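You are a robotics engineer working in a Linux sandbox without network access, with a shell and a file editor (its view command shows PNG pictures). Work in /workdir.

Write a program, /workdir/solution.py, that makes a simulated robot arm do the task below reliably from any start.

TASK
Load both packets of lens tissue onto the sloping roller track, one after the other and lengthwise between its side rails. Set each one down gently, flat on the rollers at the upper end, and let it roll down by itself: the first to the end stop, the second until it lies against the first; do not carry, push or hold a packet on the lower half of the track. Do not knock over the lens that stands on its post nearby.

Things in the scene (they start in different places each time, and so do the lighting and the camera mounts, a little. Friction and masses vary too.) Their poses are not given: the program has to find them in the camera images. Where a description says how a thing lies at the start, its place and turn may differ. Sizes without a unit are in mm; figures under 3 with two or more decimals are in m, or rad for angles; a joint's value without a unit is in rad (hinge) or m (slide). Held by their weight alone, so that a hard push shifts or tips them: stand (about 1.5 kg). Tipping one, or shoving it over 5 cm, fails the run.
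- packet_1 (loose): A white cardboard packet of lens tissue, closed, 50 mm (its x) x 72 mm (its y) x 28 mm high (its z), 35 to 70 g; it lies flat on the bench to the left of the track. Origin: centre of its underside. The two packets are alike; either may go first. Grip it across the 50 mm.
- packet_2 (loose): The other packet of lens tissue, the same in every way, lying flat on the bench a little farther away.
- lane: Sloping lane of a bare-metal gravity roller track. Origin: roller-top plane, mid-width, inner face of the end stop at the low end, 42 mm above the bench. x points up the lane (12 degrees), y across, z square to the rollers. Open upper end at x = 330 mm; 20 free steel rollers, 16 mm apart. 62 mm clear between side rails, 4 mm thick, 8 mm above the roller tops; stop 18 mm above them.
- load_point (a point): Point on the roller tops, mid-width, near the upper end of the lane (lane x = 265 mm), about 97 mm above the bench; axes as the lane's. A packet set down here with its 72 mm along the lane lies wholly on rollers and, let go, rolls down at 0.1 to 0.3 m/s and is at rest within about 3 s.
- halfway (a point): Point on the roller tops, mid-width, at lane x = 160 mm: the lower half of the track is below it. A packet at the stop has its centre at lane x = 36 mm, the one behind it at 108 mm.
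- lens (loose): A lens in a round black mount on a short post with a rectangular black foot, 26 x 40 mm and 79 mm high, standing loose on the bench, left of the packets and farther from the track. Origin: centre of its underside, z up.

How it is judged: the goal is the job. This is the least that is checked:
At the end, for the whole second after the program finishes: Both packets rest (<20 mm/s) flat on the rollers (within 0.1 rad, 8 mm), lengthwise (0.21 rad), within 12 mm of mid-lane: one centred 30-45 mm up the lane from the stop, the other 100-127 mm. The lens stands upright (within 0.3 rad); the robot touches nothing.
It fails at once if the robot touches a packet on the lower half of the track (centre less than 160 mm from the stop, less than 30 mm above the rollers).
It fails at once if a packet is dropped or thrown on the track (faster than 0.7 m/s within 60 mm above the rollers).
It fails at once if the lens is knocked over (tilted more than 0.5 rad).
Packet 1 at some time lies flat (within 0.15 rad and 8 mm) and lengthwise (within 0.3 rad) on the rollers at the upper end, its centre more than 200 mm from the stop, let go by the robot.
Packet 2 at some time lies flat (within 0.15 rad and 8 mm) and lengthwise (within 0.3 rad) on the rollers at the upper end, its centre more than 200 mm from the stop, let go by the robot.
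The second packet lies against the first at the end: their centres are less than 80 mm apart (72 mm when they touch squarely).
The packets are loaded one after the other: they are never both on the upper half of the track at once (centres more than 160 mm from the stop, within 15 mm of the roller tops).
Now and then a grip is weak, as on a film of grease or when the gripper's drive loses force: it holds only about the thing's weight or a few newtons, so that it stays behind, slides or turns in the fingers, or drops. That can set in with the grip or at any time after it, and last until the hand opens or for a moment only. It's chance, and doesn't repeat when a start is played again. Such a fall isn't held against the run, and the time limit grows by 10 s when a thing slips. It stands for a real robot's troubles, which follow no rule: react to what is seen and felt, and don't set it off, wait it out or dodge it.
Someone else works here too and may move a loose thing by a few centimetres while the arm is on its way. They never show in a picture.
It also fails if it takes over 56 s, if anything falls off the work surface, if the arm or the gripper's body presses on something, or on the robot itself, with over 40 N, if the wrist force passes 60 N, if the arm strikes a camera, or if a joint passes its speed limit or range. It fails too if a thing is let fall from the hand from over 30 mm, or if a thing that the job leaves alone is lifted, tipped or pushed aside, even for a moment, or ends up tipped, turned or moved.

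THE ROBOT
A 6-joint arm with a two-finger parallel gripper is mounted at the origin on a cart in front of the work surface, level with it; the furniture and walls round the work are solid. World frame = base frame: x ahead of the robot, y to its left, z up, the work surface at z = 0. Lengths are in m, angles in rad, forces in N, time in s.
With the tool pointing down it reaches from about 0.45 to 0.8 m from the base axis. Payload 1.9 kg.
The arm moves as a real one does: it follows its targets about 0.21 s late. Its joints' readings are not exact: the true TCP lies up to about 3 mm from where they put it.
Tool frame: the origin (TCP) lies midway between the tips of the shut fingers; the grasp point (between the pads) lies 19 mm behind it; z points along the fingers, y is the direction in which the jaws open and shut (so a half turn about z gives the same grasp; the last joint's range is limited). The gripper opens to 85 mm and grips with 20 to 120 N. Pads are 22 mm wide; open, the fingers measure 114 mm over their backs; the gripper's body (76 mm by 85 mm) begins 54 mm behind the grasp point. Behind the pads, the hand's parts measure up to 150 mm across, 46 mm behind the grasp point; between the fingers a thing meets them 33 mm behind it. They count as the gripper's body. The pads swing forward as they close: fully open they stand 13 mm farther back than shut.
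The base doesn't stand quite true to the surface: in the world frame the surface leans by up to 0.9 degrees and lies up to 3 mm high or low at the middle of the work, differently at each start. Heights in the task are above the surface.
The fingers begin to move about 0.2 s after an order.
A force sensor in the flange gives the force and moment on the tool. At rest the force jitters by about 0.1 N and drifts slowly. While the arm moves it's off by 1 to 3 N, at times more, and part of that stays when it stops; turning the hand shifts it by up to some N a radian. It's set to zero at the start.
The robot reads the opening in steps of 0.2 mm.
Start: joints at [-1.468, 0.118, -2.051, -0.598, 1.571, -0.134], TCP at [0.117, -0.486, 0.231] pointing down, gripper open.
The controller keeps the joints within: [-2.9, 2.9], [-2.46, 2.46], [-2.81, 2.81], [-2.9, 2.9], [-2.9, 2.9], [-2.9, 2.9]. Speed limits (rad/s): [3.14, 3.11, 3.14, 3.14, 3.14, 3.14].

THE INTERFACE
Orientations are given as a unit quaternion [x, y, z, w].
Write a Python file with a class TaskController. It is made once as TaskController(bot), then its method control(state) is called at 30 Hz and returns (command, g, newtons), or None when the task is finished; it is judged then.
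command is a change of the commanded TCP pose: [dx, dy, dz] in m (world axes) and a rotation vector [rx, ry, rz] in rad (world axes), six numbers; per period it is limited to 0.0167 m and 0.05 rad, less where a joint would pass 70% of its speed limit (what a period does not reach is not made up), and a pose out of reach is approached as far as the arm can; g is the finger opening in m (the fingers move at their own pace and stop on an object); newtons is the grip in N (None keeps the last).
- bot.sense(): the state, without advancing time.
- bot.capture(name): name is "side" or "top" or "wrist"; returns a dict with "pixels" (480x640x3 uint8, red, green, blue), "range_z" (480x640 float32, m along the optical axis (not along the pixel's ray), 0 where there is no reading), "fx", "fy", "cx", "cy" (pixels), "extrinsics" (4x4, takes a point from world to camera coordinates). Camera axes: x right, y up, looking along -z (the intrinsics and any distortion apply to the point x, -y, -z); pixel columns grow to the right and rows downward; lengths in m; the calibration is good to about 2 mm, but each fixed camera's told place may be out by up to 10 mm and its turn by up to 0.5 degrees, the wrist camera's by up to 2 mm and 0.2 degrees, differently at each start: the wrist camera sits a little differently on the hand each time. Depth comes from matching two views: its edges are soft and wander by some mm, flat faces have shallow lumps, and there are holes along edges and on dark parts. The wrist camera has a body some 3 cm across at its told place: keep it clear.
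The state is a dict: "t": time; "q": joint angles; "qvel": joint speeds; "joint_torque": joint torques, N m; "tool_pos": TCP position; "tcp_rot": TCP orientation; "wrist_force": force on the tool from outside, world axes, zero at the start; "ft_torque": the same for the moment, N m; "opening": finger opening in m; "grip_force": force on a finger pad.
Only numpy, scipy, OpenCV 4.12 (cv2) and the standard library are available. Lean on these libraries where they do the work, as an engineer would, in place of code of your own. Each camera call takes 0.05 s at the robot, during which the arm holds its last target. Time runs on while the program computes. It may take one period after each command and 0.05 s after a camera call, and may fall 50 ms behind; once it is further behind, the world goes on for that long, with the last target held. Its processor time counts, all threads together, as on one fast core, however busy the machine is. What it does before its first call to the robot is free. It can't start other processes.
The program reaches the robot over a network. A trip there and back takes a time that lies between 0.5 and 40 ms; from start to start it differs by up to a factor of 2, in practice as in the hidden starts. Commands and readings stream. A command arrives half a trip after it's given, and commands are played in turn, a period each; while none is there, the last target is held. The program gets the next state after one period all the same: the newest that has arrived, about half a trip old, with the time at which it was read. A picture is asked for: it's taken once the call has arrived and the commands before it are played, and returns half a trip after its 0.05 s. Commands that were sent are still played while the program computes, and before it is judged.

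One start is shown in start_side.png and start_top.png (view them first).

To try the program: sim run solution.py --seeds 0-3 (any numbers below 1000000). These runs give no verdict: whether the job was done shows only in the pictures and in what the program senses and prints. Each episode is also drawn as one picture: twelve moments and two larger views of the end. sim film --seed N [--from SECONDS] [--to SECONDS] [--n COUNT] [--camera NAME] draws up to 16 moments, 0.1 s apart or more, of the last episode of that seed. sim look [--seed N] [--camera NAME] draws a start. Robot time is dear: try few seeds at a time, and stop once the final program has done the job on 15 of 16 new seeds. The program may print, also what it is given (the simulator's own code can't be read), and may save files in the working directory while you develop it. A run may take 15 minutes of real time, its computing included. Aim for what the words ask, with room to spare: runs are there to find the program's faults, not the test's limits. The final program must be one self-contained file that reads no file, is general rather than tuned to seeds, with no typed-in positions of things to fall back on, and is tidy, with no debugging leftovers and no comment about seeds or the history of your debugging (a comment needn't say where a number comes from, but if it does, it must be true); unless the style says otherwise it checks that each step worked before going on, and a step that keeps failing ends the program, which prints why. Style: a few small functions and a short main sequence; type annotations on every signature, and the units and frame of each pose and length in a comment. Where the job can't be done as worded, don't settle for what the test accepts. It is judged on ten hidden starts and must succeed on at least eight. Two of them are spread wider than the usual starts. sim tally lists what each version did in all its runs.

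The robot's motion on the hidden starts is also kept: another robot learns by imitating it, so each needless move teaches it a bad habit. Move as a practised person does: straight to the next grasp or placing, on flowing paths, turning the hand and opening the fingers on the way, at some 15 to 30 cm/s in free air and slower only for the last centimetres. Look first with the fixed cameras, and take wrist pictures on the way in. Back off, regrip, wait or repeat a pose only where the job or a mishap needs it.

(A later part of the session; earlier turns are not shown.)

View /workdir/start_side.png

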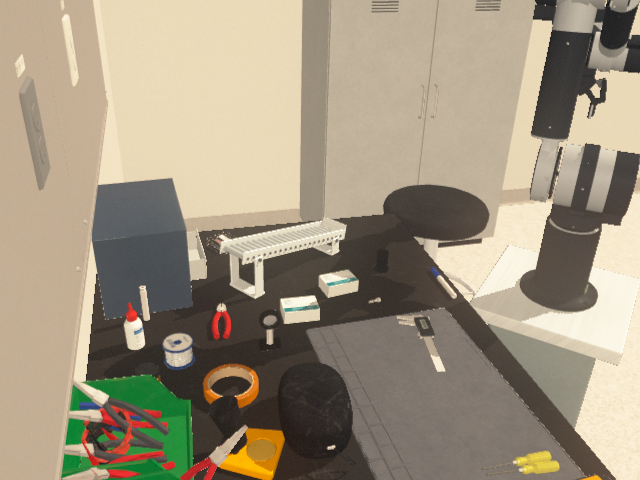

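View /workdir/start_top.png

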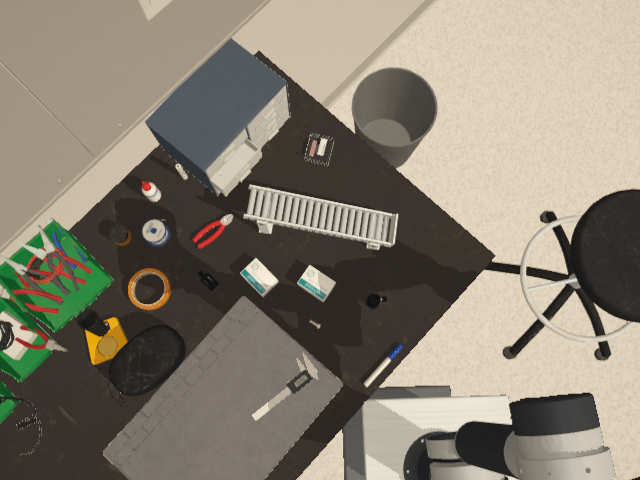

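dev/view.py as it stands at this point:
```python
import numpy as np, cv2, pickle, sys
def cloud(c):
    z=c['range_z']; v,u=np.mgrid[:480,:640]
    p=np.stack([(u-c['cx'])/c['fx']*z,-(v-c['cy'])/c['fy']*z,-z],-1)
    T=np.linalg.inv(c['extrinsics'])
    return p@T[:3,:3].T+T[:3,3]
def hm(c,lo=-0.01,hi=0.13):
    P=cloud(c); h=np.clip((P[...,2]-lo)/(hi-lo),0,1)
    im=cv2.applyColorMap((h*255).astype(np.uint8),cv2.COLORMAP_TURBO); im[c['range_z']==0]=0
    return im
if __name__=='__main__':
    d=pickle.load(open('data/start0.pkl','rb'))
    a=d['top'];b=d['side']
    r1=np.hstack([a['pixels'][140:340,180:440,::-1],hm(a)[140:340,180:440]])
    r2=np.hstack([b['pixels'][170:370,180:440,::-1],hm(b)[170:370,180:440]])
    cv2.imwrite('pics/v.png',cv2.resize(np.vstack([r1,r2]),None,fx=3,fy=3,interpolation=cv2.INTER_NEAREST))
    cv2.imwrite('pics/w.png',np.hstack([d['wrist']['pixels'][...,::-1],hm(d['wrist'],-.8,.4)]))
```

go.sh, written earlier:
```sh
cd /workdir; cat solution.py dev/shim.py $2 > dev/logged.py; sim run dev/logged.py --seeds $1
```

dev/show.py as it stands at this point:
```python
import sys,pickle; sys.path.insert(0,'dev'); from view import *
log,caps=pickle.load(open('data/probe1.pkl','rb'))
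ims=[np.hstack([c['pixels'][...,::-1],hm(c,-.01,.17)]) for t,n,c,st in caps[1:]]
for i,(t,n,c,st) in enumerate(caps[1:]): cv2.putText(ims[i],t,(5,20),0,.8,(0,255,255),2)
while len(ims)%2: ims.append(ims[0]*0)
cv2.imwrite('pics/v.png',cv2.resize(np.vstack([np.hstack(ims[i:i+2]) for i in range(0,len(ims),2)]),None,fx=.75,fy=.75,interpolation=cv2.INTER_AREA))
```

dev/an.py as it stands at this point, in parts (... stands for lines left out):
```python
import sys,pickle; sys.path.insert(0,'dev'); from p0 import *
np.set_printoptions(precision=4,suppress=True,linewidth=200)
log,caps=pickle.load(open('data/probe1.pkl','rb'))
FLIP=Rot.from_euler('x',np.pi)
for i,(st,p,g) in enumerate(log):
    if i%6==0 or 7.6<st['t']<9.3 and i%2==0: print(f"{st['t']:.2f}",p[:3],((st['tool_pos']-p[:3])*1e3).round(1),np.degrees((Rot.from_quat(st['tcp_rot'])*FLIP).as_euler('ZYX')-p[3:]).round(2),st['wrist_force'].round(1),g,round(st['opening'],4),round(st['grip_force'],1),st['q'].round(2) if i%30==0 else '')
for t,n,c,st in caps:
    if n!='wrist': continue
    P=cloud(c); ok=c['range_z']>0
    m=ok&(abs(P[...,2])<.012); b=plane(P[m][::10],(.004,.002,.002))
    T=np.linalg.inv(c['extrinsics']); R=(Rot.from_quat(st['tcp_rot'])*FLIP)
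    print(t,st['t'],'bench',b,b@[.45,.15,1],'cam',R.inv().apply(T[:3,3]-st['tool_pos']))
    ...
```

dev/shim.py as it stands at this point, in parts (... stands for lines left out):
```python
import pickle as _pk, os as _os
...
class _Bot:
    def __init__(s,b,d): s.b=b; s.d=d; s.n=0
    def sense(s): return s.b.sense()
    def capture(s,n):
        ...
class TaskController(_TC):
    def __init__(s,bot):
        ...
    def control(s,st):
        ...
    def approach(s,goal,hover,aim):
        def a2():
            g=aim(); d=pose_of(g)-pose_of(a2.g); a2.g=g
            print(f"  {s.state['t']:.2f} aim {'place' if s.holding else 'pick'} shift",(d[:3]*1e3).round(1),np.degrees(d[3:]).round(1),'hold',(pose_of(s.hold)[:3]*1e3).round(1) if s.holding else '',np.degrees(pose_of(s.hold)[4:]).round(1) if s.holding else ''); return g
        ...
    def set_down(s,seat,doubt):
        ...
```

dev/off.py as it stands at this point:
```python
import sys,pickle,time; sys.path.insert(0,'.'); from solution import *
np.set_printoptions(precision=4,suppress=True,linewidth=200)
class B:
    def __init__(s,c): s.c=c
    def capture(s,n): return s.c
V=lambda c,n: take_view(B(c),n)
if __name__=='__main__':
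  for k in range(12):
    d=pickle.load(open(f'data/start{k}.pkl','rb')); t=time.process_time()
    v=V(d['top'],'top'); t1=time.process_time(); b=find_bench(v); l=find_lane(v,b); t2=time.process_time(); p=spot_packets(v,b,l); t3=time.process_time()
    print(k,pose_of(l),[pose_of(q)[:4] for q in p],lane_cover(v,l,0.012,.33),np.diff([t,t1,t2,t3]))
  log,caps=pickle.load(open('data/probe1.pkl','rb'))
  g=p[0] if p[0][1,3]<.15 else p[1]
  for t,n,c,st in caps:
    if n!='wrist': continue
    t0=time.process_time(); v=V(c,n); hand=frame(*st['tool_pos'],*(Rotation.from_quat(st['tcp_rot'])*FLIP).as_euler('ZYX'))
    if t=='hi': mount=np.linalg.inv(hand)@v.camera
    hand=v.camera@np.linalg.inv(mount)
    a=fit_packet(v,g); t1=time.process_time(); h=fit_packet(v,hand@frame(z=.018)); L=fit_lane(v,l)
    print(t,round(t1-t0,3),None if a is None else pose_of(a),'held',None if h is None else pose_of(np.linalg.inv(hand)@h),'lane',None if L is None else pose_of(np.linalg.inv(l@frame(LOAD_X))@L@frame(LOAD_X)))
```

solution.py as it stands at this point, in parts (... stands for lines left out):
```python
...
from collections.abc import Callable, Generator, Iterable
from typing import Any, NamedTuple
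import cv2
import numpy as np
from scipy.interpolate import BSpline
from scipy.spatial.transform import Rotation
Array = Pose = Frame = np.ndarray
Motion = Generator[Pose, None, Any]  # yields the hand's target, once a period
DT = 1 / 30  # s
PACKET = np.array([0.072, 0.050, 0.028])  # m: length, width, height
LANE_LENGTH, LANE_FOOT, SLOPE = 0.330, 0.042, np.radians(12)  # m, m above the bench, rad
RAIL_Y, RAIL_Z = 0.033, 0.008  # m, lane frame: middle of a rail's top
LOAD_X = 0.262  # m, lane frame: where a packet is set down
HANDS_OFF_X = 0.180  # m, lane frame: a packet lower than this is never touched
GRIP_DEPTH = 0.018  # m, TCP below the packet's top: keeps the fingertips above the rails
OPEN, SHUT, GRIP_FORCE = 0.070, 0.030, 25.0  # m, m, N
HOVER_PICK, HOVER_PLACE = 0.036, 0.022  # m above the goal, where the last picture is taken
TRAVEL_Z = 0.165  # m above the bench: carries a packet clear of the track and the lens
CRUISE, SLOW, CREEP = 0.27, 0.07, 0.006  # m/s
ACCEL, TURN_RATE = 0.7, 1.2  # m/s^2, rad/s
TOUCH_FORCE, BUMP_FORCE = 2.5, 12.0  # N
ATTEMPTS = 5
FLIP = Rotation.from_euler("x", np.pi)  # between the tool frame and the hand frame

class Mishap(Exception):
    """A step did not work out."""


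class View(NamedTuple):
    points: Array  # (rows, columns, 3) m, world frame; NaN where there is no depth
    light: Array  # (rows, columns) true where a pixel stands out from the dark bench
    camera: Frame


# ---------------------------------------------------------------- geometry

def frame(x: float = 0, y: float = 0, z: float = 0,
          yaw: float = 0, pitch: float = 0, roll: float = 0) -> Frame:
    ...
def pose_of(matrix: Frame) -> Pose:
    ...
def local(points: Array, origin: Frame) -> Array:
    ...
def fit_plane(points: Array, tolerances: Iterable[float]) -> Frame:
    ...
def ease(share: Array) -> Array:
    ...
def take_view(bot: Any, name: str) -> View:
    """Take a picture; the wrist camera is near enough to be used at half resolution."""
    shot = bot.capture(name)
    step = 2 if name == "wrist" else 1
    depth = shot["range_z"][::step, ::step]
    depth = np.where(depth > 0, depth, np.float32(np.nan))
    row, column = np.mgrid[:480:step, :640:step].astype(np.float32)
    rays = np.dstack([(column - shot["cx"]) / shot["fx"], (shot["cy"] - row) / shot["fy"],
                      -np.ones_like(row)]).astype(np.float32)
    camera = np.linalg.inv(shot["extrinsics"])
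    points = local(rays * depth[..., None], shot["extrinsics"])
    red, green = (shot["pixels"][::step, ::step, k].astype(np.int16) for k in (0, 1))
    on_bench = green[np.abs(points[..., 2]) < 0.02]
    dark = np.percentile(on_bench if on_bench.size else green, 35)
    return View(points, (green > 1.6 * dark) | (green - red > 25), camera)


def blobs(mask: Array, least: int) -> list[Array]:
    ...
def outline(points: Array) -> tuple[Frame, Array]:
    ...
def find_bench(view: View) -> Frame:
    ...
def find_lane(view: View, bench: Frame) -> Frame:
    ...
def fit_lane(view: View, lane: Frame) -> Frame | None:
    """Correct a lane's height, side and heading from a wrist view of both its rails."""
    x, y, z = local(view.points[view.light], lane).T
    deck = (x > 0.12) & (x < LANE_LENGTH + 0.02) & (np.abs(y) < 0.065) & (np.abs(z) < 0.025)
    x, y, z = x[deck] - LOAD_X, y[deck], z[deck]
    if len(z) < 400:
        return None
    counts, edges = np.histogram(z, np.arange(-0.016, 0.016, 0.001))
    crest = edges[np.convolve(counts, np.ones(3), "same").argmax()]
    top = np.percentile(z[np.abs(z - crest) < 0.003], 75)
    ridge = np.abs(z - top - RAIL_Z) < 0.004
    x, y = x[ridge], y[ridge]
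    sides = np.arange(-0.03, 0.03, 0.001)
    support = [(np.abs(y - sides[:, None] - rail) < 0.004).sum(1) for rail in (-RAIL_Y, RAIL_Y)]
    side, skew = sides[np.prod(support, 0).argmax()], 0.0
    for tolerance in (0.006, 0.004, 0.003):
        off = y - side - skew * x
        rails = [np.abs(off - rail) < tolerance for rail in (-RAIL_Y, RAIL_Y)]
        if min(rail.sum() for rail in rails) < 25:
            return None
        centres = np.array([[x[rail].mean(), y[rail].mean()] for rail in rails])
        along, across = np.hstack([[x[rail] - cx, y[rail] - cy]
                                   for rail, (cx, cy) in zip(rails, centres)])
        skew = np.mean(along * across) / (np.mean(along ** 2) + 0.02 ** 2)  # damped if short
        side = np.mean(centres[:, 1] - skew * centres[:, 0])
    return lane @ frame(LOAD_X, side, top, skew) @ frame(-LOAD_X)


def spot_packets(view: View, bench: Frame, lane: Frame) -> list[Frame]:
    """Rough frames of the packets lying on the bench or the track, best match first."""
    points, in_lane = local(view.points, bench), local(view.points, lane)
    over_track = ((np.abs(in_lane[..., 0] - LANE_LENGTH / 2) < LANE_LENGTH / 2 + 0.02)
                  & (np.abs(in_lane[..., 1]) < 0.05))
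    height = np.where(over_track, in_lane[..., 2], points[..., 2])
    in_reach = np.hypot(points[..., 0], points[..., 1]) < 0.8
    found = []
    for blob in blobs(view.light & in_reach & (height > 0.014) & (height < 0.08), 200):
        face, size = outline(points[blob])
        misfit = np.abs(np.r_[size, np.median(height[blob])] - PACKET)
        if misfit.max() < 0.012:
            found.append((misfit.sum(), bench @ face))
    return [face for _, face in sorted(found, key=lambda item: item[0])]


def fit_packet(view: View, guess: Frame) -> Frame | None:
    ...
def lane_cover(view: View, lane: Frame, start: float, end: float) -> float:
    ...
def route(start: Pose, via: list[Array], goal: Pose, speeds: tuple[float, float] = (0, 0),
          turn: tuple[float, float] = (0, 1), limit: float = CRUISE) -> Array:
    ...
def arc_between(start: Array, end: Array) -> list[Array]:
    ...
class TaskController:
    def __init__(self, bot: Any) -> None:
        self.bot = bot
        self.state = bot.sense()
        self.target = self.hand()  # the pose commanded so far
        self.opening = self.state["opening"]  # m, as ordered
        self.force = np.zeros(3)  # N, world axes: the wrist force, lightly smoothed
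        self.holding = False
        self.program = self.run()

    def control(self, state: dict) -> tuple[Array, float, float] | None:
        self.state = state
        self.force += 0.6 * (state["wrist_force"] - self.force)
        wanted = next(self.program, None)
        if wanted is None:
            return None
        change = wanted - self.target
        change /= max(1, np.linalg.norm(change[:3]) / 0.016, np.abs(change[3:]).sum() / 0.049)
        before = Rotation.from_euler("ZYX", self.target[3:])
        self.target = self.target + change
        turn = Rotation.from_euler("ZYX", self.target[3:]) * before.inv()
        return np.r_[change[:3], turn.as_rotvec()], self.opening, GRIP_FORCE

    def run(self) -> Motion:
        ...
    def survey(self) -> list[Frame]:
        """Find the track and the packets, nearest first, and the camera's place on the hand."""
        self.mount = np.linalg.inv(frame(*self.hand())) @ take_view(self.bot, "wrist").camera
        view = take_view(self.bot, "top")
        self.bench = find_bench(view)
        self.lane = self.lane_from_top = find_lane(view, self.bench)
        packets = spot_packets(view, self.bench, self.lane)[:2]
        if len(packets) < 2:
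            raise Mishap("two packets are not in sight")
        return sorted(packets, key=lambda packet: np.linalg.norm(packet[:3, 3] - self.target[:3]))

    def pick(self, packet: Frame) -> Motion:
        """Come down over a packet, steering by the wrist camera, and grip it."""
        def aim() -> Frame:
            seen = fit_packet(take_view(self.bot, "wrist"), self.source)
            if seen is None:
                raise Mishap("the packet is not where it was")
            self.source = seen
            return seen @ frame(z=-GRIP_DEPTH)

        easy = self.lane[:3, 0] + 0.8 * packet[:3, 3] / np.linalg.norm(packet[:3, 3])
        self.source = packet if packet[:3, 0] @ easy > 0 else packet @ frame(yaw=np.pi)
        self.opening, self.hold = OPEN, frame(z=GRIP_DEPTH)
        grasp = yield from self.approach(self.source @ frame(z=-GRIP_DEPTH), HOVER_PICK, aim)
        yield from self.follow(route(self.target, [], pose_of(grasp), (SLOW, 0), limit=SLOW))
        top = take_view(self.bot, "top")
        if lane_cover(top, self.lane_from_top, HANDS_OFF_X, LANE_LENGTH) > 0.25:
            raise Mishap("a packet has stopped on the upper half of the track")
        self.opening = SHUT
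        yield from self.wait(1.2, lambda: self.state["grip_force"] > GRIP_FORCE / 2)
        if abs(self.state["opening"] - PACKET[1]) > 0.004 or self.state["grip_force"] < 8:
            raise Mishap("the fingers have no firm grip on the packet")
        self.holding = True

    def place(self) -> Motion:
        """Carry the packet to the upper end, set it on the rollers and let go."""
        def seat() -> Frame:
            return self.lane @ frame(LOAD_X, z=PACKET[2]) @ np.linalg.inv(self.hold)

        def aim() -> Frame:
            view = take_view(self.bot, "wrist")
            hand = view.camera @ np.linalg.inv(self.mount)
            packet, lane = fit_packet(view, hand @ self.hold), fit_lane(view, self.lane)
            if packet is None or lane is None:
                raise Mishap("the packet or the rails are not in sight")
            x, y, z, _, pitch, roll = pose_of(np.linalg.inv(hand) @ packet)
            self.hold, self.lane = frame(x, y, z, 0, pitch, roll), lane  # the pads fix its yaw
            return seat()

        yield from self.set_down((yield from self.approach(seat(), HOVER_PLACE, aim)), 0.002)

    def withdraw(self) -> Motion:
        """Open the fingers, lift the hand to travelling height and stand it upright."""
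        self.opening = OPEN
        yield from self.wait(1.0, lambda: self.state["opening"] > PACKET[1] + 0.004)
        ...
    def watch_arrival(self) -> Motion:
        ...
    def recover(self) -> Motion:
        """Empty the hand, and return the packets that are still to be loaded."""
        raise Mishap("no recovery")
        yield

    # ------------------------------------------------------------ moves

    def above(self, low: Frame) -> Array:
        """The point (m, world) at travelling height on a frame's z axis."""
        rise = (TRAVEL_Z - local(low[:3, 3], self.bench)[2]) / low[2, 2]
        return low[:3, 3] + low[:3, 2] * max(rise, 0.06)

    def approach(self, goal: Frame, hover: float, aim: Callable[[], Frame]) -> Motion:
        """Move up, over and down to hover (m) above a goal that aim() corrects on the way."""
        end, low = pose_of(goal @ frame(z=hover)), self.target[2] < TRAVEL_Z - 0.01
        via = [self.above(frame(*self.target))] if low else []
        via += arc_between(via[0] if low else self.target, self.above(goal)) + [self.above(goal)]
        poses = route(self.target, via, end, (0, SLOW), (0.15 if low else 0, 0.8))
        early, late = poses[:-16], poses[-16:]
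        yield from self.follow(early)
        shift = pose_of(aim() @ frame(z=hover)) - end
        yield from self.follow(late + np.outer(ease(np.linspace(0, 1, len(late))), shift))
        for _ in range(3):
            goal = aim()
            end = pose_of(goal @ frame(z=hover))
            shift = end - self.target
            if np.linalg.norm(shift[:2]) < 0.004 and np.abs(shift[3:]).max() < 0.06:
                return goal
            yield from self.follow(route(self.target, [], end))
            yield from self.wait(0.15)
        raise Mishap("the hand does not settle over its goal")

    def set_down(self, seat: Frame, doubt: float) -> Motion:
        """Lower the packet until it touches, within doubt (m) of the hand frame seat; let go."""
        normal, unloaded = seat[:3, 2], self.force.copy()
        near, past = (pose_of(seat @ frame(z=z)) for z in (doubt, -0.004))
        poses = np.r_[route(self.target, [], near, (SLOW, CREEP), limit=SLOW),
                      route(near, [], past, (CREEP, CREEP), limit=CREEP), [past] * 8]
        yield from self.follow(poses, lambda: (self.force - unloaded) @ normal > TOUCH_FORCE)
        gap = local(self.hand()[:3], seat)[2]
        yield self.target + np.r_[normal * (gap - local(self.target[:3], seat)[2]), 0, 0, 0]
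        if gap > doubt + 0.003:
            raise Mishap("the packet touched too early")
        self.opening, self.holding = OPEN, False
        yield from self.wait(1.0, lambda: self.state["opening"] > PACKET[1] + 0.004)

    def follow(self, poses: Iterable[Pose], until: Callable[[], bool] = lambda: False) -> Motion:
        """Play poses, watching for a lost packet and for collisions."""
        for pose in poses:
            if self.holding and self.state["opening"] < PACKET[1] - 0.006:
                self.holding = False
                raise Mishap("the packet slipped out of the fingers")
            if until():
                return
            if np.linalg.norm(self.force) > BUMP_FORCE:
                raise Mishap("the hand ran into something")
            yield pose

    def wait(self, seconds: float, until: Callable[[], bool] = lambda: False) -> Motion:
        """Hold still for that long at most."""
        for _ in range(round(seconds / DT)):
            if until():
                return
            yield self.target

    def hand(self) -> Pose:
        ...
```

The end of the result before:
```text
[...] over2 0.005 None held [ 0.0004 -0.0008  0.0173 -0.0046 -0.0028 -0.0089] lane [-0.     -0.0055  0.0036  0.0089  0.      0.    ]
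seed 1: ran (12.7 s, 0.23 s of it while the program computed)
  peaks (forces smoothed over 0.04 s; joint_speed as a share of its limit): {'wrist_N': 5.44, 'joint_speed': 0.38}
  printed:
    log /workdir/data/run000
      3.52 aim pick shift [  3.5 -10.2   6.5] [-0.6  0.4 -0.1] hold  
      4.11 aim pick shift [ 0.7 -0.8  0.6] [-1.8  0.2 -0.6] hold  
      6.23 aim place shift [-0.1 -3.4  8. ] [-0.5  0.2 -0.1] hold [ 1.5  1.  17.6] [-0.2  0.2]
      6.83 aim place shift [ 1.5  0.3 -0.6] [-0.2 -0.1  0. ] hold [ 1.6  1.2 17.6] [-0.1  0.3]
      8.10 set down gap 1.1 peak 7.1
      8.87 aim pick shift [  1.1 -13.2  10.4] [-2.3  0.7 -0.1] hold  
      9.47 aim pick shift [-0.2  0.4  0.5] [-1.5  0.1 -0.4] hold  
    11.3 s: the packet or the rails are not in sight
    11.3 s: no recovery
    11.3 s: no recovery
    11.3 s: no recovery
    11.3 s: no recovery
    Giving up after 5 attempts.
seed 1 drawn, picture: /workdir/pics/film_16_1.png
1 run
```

```bash
cd /workdir; cat > dev/caps.py <<'E'
import sys,pickle,glob; sys.path.insert(0,'dev'); from view import *
fs=sorted(glob.glob(f'data/run{int(sys.argv[1]):03d}/c*.pkl')); fs=[fs[int(i)] for i in sys.argv[2:]] or fs[2:]
ims=[]
for f in fs:
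    n,c,st=pickle.load(open(f,'rb')); im=c['pixels'][...,::-1].copy()
    if len(sys.argv)>2: im=np.hstack([im,hm(c,-.01,.17)])
    cv2.putText(im,f"{f[-6:-4]} {n} {st['t']:.2f}",(5,25),0,.9,(0,255,255),2); ims.append(im)
w=2 if len(sys.argv)>2 else 4
while len(ims)%w: ims.append(ims[0]*0)
cv2.imwrite('pics/v.png',cv2.resize(np.vstack([np.hstack(ims[i:i+w]) for i in range(0,len(ims),w)]),None,fx=.7,fy=.7,interpolation=cv2.INTER_AREA))
E
cat > dev/log.py <<'E'
import sys,pickle,numpy as np
np.set_printoptions(precision=4,suppress=True,linewidth=200)
def load(k):
    f=open(f'data/run{int(k):03d}/log.pkl','rb'); L=[]
    try:
        while True: L.append(pickle.load(f))
    except EOFError: return L
if __name__=='__main__':
  L=load(sys.argv[1]); a,b=map(float,sys.argv[2:4]); n=int(sys.argv[4]) if len(sys.argv)>4 else 1
  for i in range(1,len(L),n):
    st,p,g,h=L[i]
    if a<=st['t']<=b: print(f"{st['t']:.2f}",(st['tool_pos']*1e3).round(1),((p[:3]-st['tool_pos'])*1e3).round(1),'v',round(np.linalg.norm(st['tool_pos']-L[i-1][0]['tool_pos'])/max(st['t']-L[i-1][0]['t'],1e-3)*1e3),st['wrist_force'].round(1),g,round(st['opening'],4),round(st['grip_force'],1),h)
E
python3 dev/caps.py 0; python3 dev/log.py 0 6.7 8.4
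```

View /workdir/pics/v.png

```text
6.70 [542.2 290.3 157.2] [ 24.   37.  -21.6] v 237 [-5.5  4.4  1.1] 0.03 0.0495 27.1 True
6.73 [546.9 296.2 156. ] [ 19.7  32.6 -23.8] v 230 [-4.6  5.   1.3] 0.03 0.0495 27.1 True
6.77 [551.2 301.8 154.2] [ 15.5  28.  -25. ] v 217 [-4.1  5.9  1.2] 0.03 0.0495 27.1 True
6.80 [554.9 306.9 152. ] [ 11.7  23.5 -25.3] v 202 [-4.2  6.8 -0.5] 0.03 0.0495 27.1 True
6.83 [558.  311.5 149.3] [  8.7  19.4 -25. ] v 184 [-4.3  6.9 -0.3] 0.03 0.0495 27.1 True
6.93 [562.4 320.9 138.6] [  4.4  10.5 -16.6] v 149 [-4.7  6.7 -0.1] 0.03 0.0495 27.1 True
6.97 [563.  322.9 135.6] [  3.8   9.  -15.8] v 112 [-4.4  6.5  0.5] 0.03 0.0495 27.1 True
7.00 [563.7 324.6 133.2] [  3.2   7.8 -15.7] v 90 [-4.2  6.1  0.2] 0.03 0.0495 27.1 True
7.03 [564.3 326.  131.2] [  2.6   6.9 -16.1] v 74 [-4.1  6.  -0. ] 0.03 0.0495 27.1 True
7.07 [564.9 327.2 129.5] [  2.1   6.2 -16.7] v 65 [-4.3  5.5  0.4] 0.03 0.0495 27.1 True
7.10 [565.4 328.2 127.8] [  1.6   5.7 -17.3] v 61 [-4.9  5.9  0.7] 0.03 0.0495 27.1 True
7.13 [565.9 329.1 126. ] [  1.2   5.3 -17.6] v 62 [-5.   6.3  1.4] 0.03 0.0495 27.1 True
7.17 [566.2 329.9 124. ] [  0.9   4.9 -16.9] v 65 [-4.8  6.3  0.3] 0.03 0.0495 27.1 True
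7.20 [566.5 330.5 121.9] [  0.6   4.3 -15.4] v 68 [-4.9  5.8  0.6] 0.03 0.0495 27.1 True
7.23 [566.7 331.2 119.6] [  0.4   3.7 -13.3] v 72 [-4.4  5.6  0.4] 0.03 0.0495 27.1 True
7.27 [566.8 331.8 117.2] [  0.3   3.2 -11.1] v 73 [-4.5  5.5  0.5] 0.03 0.0495 27.1 True
7.30 [566.8 332.3 114.9] [ 0.3  2.7 -9. ] v 71 [-4.7  5.6 -0.2] 0.03 0.0495 27.1 True
7.33 [566.8 332.8 112.9] [ 0.3  2.3 -7.1] v 63 [-4.7  6.1  0.5] 0.03 0.0495 27.1 True
7.37 [566.8 333.1 111.1] [ 0.3  1.9 -5.6] v 54 [-4.8  5.7  0.9] 0.03 0.0495 27.1 True
7.40 [566.8 333.4 109.7] [ 0.3  1.7 -4.4] v 42 [-4.2  5.8  0.3] 0.03 0.0495 27.1 True
7.43 [566.8 333.7 108.7] [ 0.2  1.5 -3.6] v 31 [-4.4  6.1  0.6] 0.03 0.0495 27.1 True
7.47 [566.9 333.9 108.1] [ 0.2  1.3 -3.1] v 21 [-4.6  5.8  0.7] 0.03 0.0495 27.1 True
7.50 [567.  334.1 107.6] [ 0.1  1.1 -2.9] v 16 [-4.8  6.3  0.8] 0.03 0.0495 27.1 True
7.53 [567.  334.3 107.3] [ 0.   1.  -2.7] v 11 [-4.9  6.1  0.1] 0.03 0.0495 27.1 True
7.57 [567.1 334.5 107. ] [-0.1  0.9 -2.7] v 9 [-5.2  6.1  0.6] 0.03 0.0495 27.1 True
7.60 [567.2 334.6 106.8] [-0.1  0.8 -2.6] v 8 [-4.6  6.2  0.7] 0.03 0.0495 27.1 True
7.63 [567.2 334.7 106.6] [-0.2  0.7 -2.6] v 7 [-4.5  6.3  0.6] 0.03 0.0495 27.1 True
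7.67 [567.2 334.8 106.3] [-0.2  0.7 -2.6] v 8 [-4.5  5.7  0.6] 0.03 0.0495 27.1 True
7.70 [567.2 334.8 106.1] [-0.3  0.7 -2.6] v 7 [-4.3  5.7  0.7] 0.03 0.0495 27.1 True
7.73 [567.2 334.9 105.9] [-0.3  0.6 -2.5] v 8 [-4.4  6.2  0.9] 0.03 0.0495 27.1 True
7.77 [567.3 335.  105.7] [-0.3  0.6 -2.6] v 5 [-4.8  5.4  3.2] 0.03 0.0495 27.4 True
7.80 [567.4 335.1 105.7] [-0.3 -0.   0. ] v 5 [-5.1  4.9  4.9] 0.03 0.0495 27.5 True
7.83 [567.5 335.1 105.6] [-0.5 -0.1  0. ] v 4 [-5.2  4.8  5.1] 0.07 0.0495 27.5 False
7.87 [567.6 335.2 105.6] [-0.5 -0.1  0.1] v 3 [-5.3  4.6  6.6] 0.07 0.0495 27.7 False
7.90 [567.7 335.2 105.6] [-0.6 -0.1  0.1] v 1 [-5.4  4.4  6.8] 0.07 0.0495 27.8 False
7.93 [567.6 335.2 105.6] [-0.6 -0.1  0.1] v 1 [-4.8  4.7  6.8] 0.07 0.0495 27.8 False
7.97 [567.7 335.2 105.6] [-0.6 -0.1  0.1] v 2 [-4.9  4.2  6. ] 0.07 0.0495 27.8 False
8.00 [567.7 335.2 105.6] [-0.6 -0.2  0. ] v 1 [-4.9  4.7  5.6] 0.07 0.0495 27.7 False
8.03 [567.7 335.2 105.7] [-0.6 -0.2  0. ] v 1 [-4.8  4.3  5.2] 0.07 0.0495 27.7 False
8.07 [567.7 335.2 105.5] [-0.6 -0.2  0.1] v 4 [-4.6  6.3  0.7] 0.07 0.0518 0.0 False
8.10 [567.7 335.2 105.6] [-0.6 -0.3  0.8] v 3 [-4.2  5.7  2.2] 0.07 0.0565 0.0 False
8.13 [567.7 335.2 105.6] [-0.5 -0.5  1.6] v 2 [-4.4  6.2  1.3] 0.07 0.0613 0.0 False
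8.17 [567.6 335.2 105.5] [-0.4 -0.9  3.7] v 5 [-4.2  6.   1.3] 0.07 0.0661 0.0 False
8.20 [567.4 335.1 105.3] [-0.2 -1.3  6.5] v 8 [-4.   6.3  1.4] 0.07 0.0695 0.0 False
8.23 [567.2 335.  105. ] [-0.1 -1.9 10.3] v 11 [-4.2  6.5  0.9] 0.07 0.07 0.0 False
8.27 [566.9 334.9 104.8] [-0.1 -2.5 14.7] v 11 [-4.6  6.   0.4] 0.07 0.07 0.0 False
8.30 [566.6 334.8 104.9] [-0.5 -3.2 19.6] v 11 [-4.5  6.   1.1] 0.07 0.07 0.0 False
8.33 [566.2 334.8 105.6] [-1.5 -3.9 24.6] v 23 [-4.2  5.9  0.5] 0.07 0.07 0.0 False
8.37 [565.8 334.6 107. ] [-3.5 -4.3 29.4] v 42 [-4.9  5.8  0.7] 0.07 0.07 0.0 False
8.40 [565.4 334.5 109.1] [-6.3 -4.2 33.1] v 63 [-3.9  6.3  0. ] 0.07 0.07 0.0 False
```

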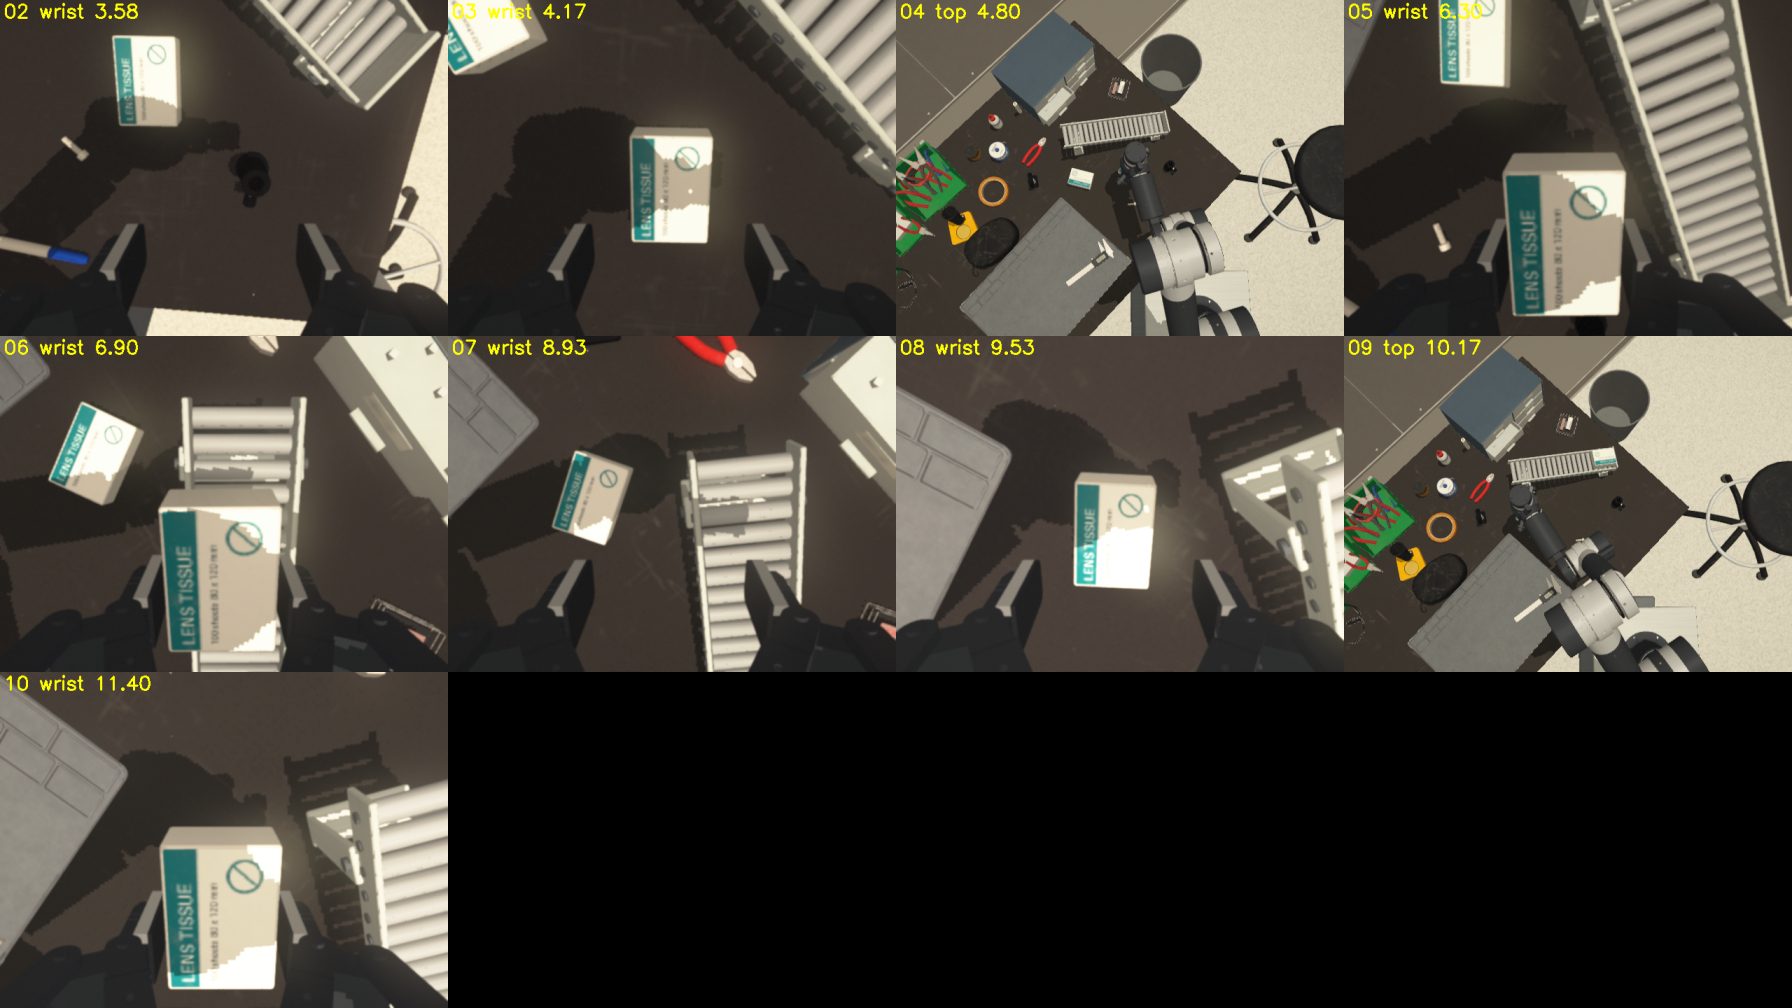

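```bash
cd /workdir; python3 - <<'E'
s=open('solution.py').read()
def rep(a,b):
    global s
    assert s.count(a)==1,(s.count(a),a); s=s.replace(a,b)
rep('''    red, green = (shot["pixels"][::step, ::step, k].astype(np.int16) for k in (0, 1))
    on_bench = green[np.abs(points[..., 2]) < 0.02]
    dark = np.percentile(on_bench if on_bench.size else green, 35)
    return View(points, (green > 1.6 * dark) | (green - red > 25), camera)
''','''    red, blue = (shot["pixels"][::step, ::step, k].astype(np.int16) for k in (0, 2))
    on_bench = blue[np.abs(points[..., 2]) < 0.02]
    dark = np.percentile(on_bench if on_bench.size else blue, 35)
    return View(points, (blue > 1.6 * dark) | (blue - red > 25), camera)
''')
rep("true where a pixel stands out from the dark bench","true on white, teal and bare metal")
rep('''    points, in_lane = local(view.points, bench), local(view.points, lane)
    over_track = ((np.abs(in_lane[..., 0] - LANE_LENGTH / 2) < LANE_LENGTH / 2 + 0.02)
                  & (np.abs(in_lane[..., 1]) < 0.05))
    height = np.where(over_track, in_lane[..., 2], points[..., 2])
''','''    bench = find_bench(view)
    points, in_lane = local(view.points, bench), local(view.points, lane)
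    height = np.where(over_track(in_lane), in_lane[..., 2], points[..., 2])
''')
rep("def spot_packets(view: View, bench: Frame, lane: Frame)",'''def over_track(points: Array) -> Array:
    """Whether points (..., 3; m, lane frame) lie within the track's outline."""
    return ((np.abs(points[..., 0] - LANE_LENGTH / 2) < LANE_LENGTH / 2 + 0.02)
            & (np.abs(points[..., 1]) < 0.05))


def spot_packets(view: View, lane: Frame)''')
rep("if misfit.max() < 0.012:","if np.all(misfit < [0.012, 0.011, 0.010]):")
rep("spot_packets(view, self.bench, self.lane)[:2]","spot_packets(view, self.lane)[:2]")
rep('''        self.force = np.zeros(3)  # N, world axes: the wrist force, lightly smoothed
''','''        self.force = np.zeros(3)  # N, world axes: the wrist force, lightly smoothed
        self.drift = np.zeros(3)  # N, world axes: the slowly changing part of it
''')
rep('''        wanted = next(''','''        self.drift += 0.04 * (self.force - self.drift)
        wanted = next(''')
rep('''            if np.linalg.norm(self.force) > BUMP_FORCE:
                raise''','''            if np.linalg.norm(self.force - self.drift) > BUMP_FORCE:
                yield from self.ease_off()
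                raise''')
rep('''        yield self.target + np.r_[normal * (gap - local(self.target[:3], seat)[2]), 0, 0, 0]
''','''        yield self.target + np.r_[normal * (gap + 0.0003 - local(self.target[:3], seat)[2]), 0, 0, 0]
''')
rep('''    def wait(self''','''    def ease_off(self) -> Motion:
        """Take the target back to just short of where the hand met something."""
        push = self.force - self.drift
        free = self.hand() + np.r_[0.005 * push / np.linalg.norm(push), 0, 0, 0]
        yield from [free] * 8

    def wait(self''')
rep('''        def aim() -> Frame:
            seen = fit_packet(take_view(self.bot, "wrist"), self.source)
            if seen is None:
                raise Mishap("the packet is not where it was")
''','''        def aim() -> Frame | None:
            seen = fit_packet(take_view(self.bot, "wrist"), self.source)
            if seen is None:
                return None
''')
rep('''        top = take_view(self.bot, "top")
        if lane_cover(top, self.lane_from_top, HANDS_OFF_X, LANE_LENGTH) > 0.25:
''','''        cover = lane_cover(take_view(self.bot, "top"), self.lane_from_top, HANDS_OFF_X, LANE_LENGTH)
        if cover > 0.25 and not over_track(local(grasp[:3, 3], self.lane)):
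''')
rep('''        def aim() -> Frame:
            view''','''        def aim() -> Frame | None:
            view''')
rep('''                raise Mishap("the packet or the rails are not in sight")
''','''                return None
''')
rep("HOVER_PLACE, aim)), 0.002)","HOVER_PLACE, aim)), 0.0025)")
rep('''        raise Mishap("no recovery")
        yield
''','''        if self.holding:
            seat = self.source @ np.linalg.inv(self.hold)
            yield from self.set_down((yield from self.approach(seat, HOVER_PLACE, lambda: seat)), 0.014)
        yield from self.withdraw()
        yield from self.wait(0.3)
        packets = self.take_stock()
        if packets is None:
            yield from self.stand_aside()
            packets = self.take_stock()
        if packets is None:
            raise Mishap("a packet is nowhere to be seen lying flat")
        return packets

    def take_stock(self) -> list[Frame] | None:
        """The packets to load, any on the track first; None if one is not accounted for."""
        top = take_view(self.bot, "top")
        loaded = round(lane_cover(top, self.lane_from_top, 0, HANDS_OFF_X) * HANDS_OFF_X / PACKET[0])
        on_track, on_bench = [], []
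        for packet in (spot_packets(take_view(self.bot, "wrist"), self.lane)
                       + spot_packets(top, self.lane_from_top)):
            place = local(packet[:3, 3], self.lane)
            if any(np.linalg.norm((packet - other)[:2, 3]) < 0.04 for other in on_track + on_bench):
                continue
            if not over_track(place):
                on_bench.append(packet)
            elif place[0] > HANDS_OFF_X:
                on_track.append(packet @ np.linalg.inv(frame(*pose_of(packet))) @ packet)
        packets, missing = on_track + on_bench, max(0, 2 - loaded)
        return packets[:missing] if len(packets) >= missing else None

    def stand_aside(self) -> Motion:
        """Swing past the track's low end, out of the top camera's view of the work."""
        bearing = np.arctan2(self.lane[1, 3], self.lane[0, 3]) - 0.35
        aside = np.array([0.5 * np.cos(bearing), 0.5 * np.sin(bearing), TRAVEL_Z + 0.03,
                          self.target[3], 0, 0])
        yield from self.follow(route(self.target, arc_between(self.target, aside), aside))
        yield from self.wait(0.2)
''')
rep("on_track.append(packet @ np.linalg.inv(frame(*pose_of(packet))) @ packet)","on_track.append(packet)")
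rep('''            found.append((misfit.sum(), bench @ face))
''','''            face = bench @ face
            if over_track(local(face[:3, 3], lane)):
                face = lane @ outline(in_lane[blob])[0]
            found.append((misfit.sum(), face))
''')
a=s.index("        early, late = poses"); b=s.index("    def set_down")
s=s[:a]+'''        early, late = poses[:-12], poses[-12:]
        yield from self.follow(early)
        if (seen := aim()) is not None:
            late += np.outer(ease(np.linspace(0, 1, len(late))), pose_of(seen @ frame(z=hover)) - end)
        yield from self.follow(late)
        for _ in range(4):
            if (seen := aim()) is not None:
                end = pose_of(seen @ frame(z=hover))
                shift = end - self.target
                if np.linalg.norm(shift[:2]) < 0.004 and np.abs(shift[3:]).max() < 0.06:
                    return seen
                yield from self.follow(route(self.target, [], end))
            yield from self.wait(0.15)
        raise Mishap("the wrist camera gives no steady fix on the goal")

'''+s[b:]
rep("aim: Callable[[], Frame])","aim: Callable[[], Frame | None])")
open('solution.py','w').write(s)
s=open('dev/shim.py').read()
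rep("g=aim(); d=","g=aim()\n            if g is None: print(f\"  {s.state['t']:.2f} aim None\"); return g\n            d=")
open('dev/shim.py','w').write(s)
s=open('dev/off.py').read()
rep("spot_packets(v,b,l)","spot_packets(v,l)")
open('dev/off.py','w').write(s)
E
OMP_NUM_THREADS=1 python3 dev/off.py | cut -c1-170; sh dev/go.sh 1-3
```

```text
0 [ 0.5152  0.0293  0.0423  1.3753 -0.222   0.0074] [array([0.4256, 0.3522, 0.0324, 0.3889]), array([0.399 , 0.2176, 0.0286, 0.8214])] 0.0 [0.0145 0.1728 0.0122]
1 [ 0.6151  0.0899  0.0301  1.7682 -0.2205  0.0144] [array([0.4524, 0.2038, 0.0212, 0.9061]), array([0.4384, 0.365 , 0.0175, 1.3774])] 0.0 [0.0094 0.1658 0.0116]
2 [ 0.5314  0.0619  0.0457  1.4025 -0.2272 -0.0008] [array([0.4384, 0.3679, 0.0321, 0.5758]), array([0.4141, 0.2314, 0.0294, 0.2   ])] 0.0 [0.0076 0.1711 0.0118]
3 [ 0.5839  0.0094  0.0422  1.6156 -0.2089 -0.0106] [array([0.4432, 0.1345, 0.0265, 0.4645]), array([0.4461, 0.312 , 0.0241, 1.1617])] 0.0 [0.0064 0.1783 0.0121]
4 [ 0.5174 -0.0148  0.0376  1.3914 -0.206   0.0162] [array([0.4108, 0.1578, 0.0237, 0.253 ]), array([0.4335, 0.315 , 0.0216, 0.8783])] 0.0 [0.0061 0.1746 0.0115]
5 [ 0.5334  0.0707  0.0353  1.4774 -0.2241  0.0043] [array([0.4116, 0.2086, 0.0202, 0.1936]), array([0.4067, 0.3634, 0.0247, 0.7154])] 0.0 [0.0068 0.1749 0.0136]
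6 [ 0.5453  0.054   0.0394  1.5131 -0.2102  0.0158] [array([0.4157, 0.234 , 0.0251, 0.5917]), array([0.4354, 0.3666, 0.0259, 1.4039])] 0.0 [0.0062 0.1803 0.0119]
7 [ 0.5577  0.0393  0.0465  1.4596 -0.2256 -0.0084] [array([0.4587, 0.3602, 0.0345, 0.7779]), array([0.4273, 0.1911, 0.0322, 0.9703])] 0.0 [0.0068 0.1718 0.012 ]
8 [ 0.6246  0.0377  0.0438  1.7165 -0.2119  0.0087] [array([0.4507, 0.2987, 0.0289, 1.4815]), array([0.456 , 0.1404, 0.0268, 1.4665])] 0.0 [0.0062 0.1738 0.0116]
9 [ 0.5021 -0.0385  0.0419  1.4193 -0.2037  0.0115] [array([0.3907, 0.1154, 0.0252, 0.9663]), array([0.3974, 0.2643, 0.0245, 0.7604])] 0.0 [0.0071 0.1709 0.01  ]
10 [ 0.5366 -0.0145  0.0345  1.4437 -0.2234  0.0176] [array([0.4283, 0.1491, 0.0222, 0.9767]), array([0.4246, 0.2977, 0.0245, 0.793 ])] 0.0 [0.0059 0.173  0.0114]
11 [ 0.5001 -0.0612  0.0356  1.3802 -0.2059  0.001 ] [array([0.419 , 0.2701, 0.0196, 0.9018]), array([0.3761, 0.093 , 0.0183, 0.2191])] 0.0 [0.0063 0.171  0.0114]
hi 0.009 [ 0.3855  0.0939  0.0256  0.2284 -0.0038 -0.0129] held None lane None
moving 0.007 [ 0.3856  0.0941  0.0258  0.2345 -0.0027 -0.0094] held None lane None
lo 0.006 [ 0.3856  0.0941  0.0261  0.2238 -0.0033 -0.0094] held None lane None
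gripped 0.007 [ 0.3861  0.093   0.0263  0.2315 -0.0035 -0.0097] held [ 0.0002 -0.0007  0.0174 -0.0086 -0.001  -0.0097] lane None
lifted 0.003 None held [ 0.0004 -0.0008  0.0174 -0.0045 -0.0021 -0.0091] lane None
carry 0.003 None held [ 0.0003 -0.0009  0.0174 -0.0074 -0.0019 -0.0077] lane [ 0.     -0.004   0.0039  0.0108  0.      0.    ]
over 0.003 None held [ 0.0004 -0.0006  0.0174 -0.025  -0.0014 -0.0086] lane [ 0.     -0.006   0.0036  0.0121  0.     -0.    ]
over2 0.003 None held [ 0.0004 -0.0008  0.0173 -0.0046 -0.0022 -0.0096] lane [ 0.     -0.0055  0.0036  0.009   0.     -0.    ]
seed 1: ran (16.63 s, 0.23 s of it while the program computed)
  peaks (forces smoothed over 0.04 s; joint_speed as a share of its limit): {'wrist_N': 6.55, 'joint_speed': 0.38}
  printed:
    log /workdir/data/run002
      3.65 aim pick shift [  3.6 -10.8   6.7] [-1.4  0.3 -0.3] hold  
      4.11 aim pick shift [0.5 0.1 0.5] [ 0.9  0.2 -0.3] hold  
      6.33 aim place shift [ 0.1 -2.9  8.2] [-0.5  0.1  0. ] hold [ 0.9  1.  17.4] [-0.1  0.1]
      6.80 aim place shift [ 1.1  0.2 -0.5] [-0.4 -0.   0.1] hold [ 1.   1.1 17.4] [-0.   0.1]
      8.17 set down gap 1.2 peak 6.1
      9.07 aim pick shift [  0.7 -13.1  10.5] [-3.6  0.6 -0.4] hold  
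      9.53 aim pick shift [0.2 0.4 0.5] [ 0.1 -0.  -0. ] hold  
      11.53 aim place shift [ 0.9 -0.8  0.2] [-0.  -0.1 -0.1] hold [ 0.9  1.  17.7] [0.1 0.1]
      12.00 aim place shift [ 0.7 -0.   0.1] [ 0.2  0.  -0. ] hold [ 1.   1.2 17.6] [0.1 0.1]
      13.46 set down gap 1.0 peak 6.7
    Both packets lie at the stop.
seed 2: ran (36.36 s, 0.21 s of it while the program computed)
  peaks (forces smoothed over 0.04 s; joint_speed as a share of its limit): {'wrist_N': 5.78, 'joint_speed': 0.48}; upsets: ['lens was moved 19 mm at 9.7 s']
  printed:
    log /workdir/data/run001
      3.69 aim pick shift [-10.8  -2.6  -3.4] [-2.4  0.1 -0.9] hold  
      4.16 aim pick shift [0.6 0.9 0.8] [1.8 0.1 0.2] hold  
      6.69 aim place shift [-13.    3.8  -7.6] [ 0.5  0.  -0.3] hold [ 0.2 -0.6 17.3] [-0.   0.2]
      7.15 aim place shift [ 0.7  0.2 -0.3] [ 0.2 -0.1 -0.1] hold [-0.1 -0.7 17.2] [0.  0.3]
      8.48 set down gap 1.1 peak 5.4
      9.58 aim pick shift [-9.3 -2.8 -4.5] [ 1.5  0.5 -0. ] hold  
      10.05 aim pick shift [-0.5  0.1  0.5] [-1.8 -0.3 -0.2] hold  
      12.28 aim place shift [-1.3 -0.1  0.8] [ 0.2 -0.1  0.1] hold [ 0.2 -0.7 17.5] [ 0.1 -0.1]
      12.73 aim place shift [0.6 0.2 0. ] [-0.2  0.   0.2] hold [-0.1 -0.4 17.5] [ 0.1 -0.3]
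      14.17 set down gap 0.8 peak 6.1
    18.5 s: the packets have not both come to the stop
    22.6 s: the packets have not both come to the stop
    26.7 s: the packets have not both come to the stop
    30.9 s: the packets have not both come to the stop
    35.0 s: the packets have not both come to the stop
    Giving up after 5 attempts.
seed 3: ran (16.88 s, 0.22 s of it while the program computed)
  peaks (forces smoothed over 0.04 s; joint_speed as a share of its limit): {'wrist_N': 7.06, 'joint_speed': 0.42}; upsets: ['lens was moved 25 mm at 6.7 s']
  printed:
    log /workdir/data/run003
      3.34 aim pick shift [-2.5  8.6  0.7] [ 1.4 -0.3  0.3] hold  
      3.81 aim pick shift [-0.   0.5  0. ] [0.4 0.1 0. ] hold  
      6.28 aim place shift [-6.7 -1.  -1.4] [ 0.2 -0.1  0.1] hold [ 1.  -0.2 16.7] [ 0.1 -0.1]
      6.73 aim place shift [1.2 0.1 0.5] [-0.1  0.  -0.1] hold [ 0.8 -0.3 16.6] [ 0. -0.]
      8.23 set down gap -0.0 peak 7.3
      9.13 aim pick shift [-2.2  8.1  4.1] [ 0.3 -0.  -0.3] hold  
      9.60 aim pick shift [-0.1  1.1 -0.4] [-1.4 -0.2  0.4] hold  
      11.67 aim place shift [-1.1 -0.8  0.8] [-0.1 -0.1  0.1] hold [ 0.6 -0.3 16.7] [ 0.1 -0.1]
      12.13 aim place shift [1.1 0.2 0.4] [ 0.1 -0.  -0.1] hold [ 0.3 -0.1 16.7] [ 0.1 -0. ]
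      13.67 set down gap -0.0 peak 6.6
    Both packets lie at the stop.
seed 1 drawn, picture: /workdir/pics/film_19_1.png
seed 2 drawn, picture: /workdir/pics/film_19_2.png
seed 3 drawn, picture: /workdir/pics/film_19_3.png
3 run
```

View /workdir/pics/film_19_2.png

View /workdir/pics/film_19_1.png

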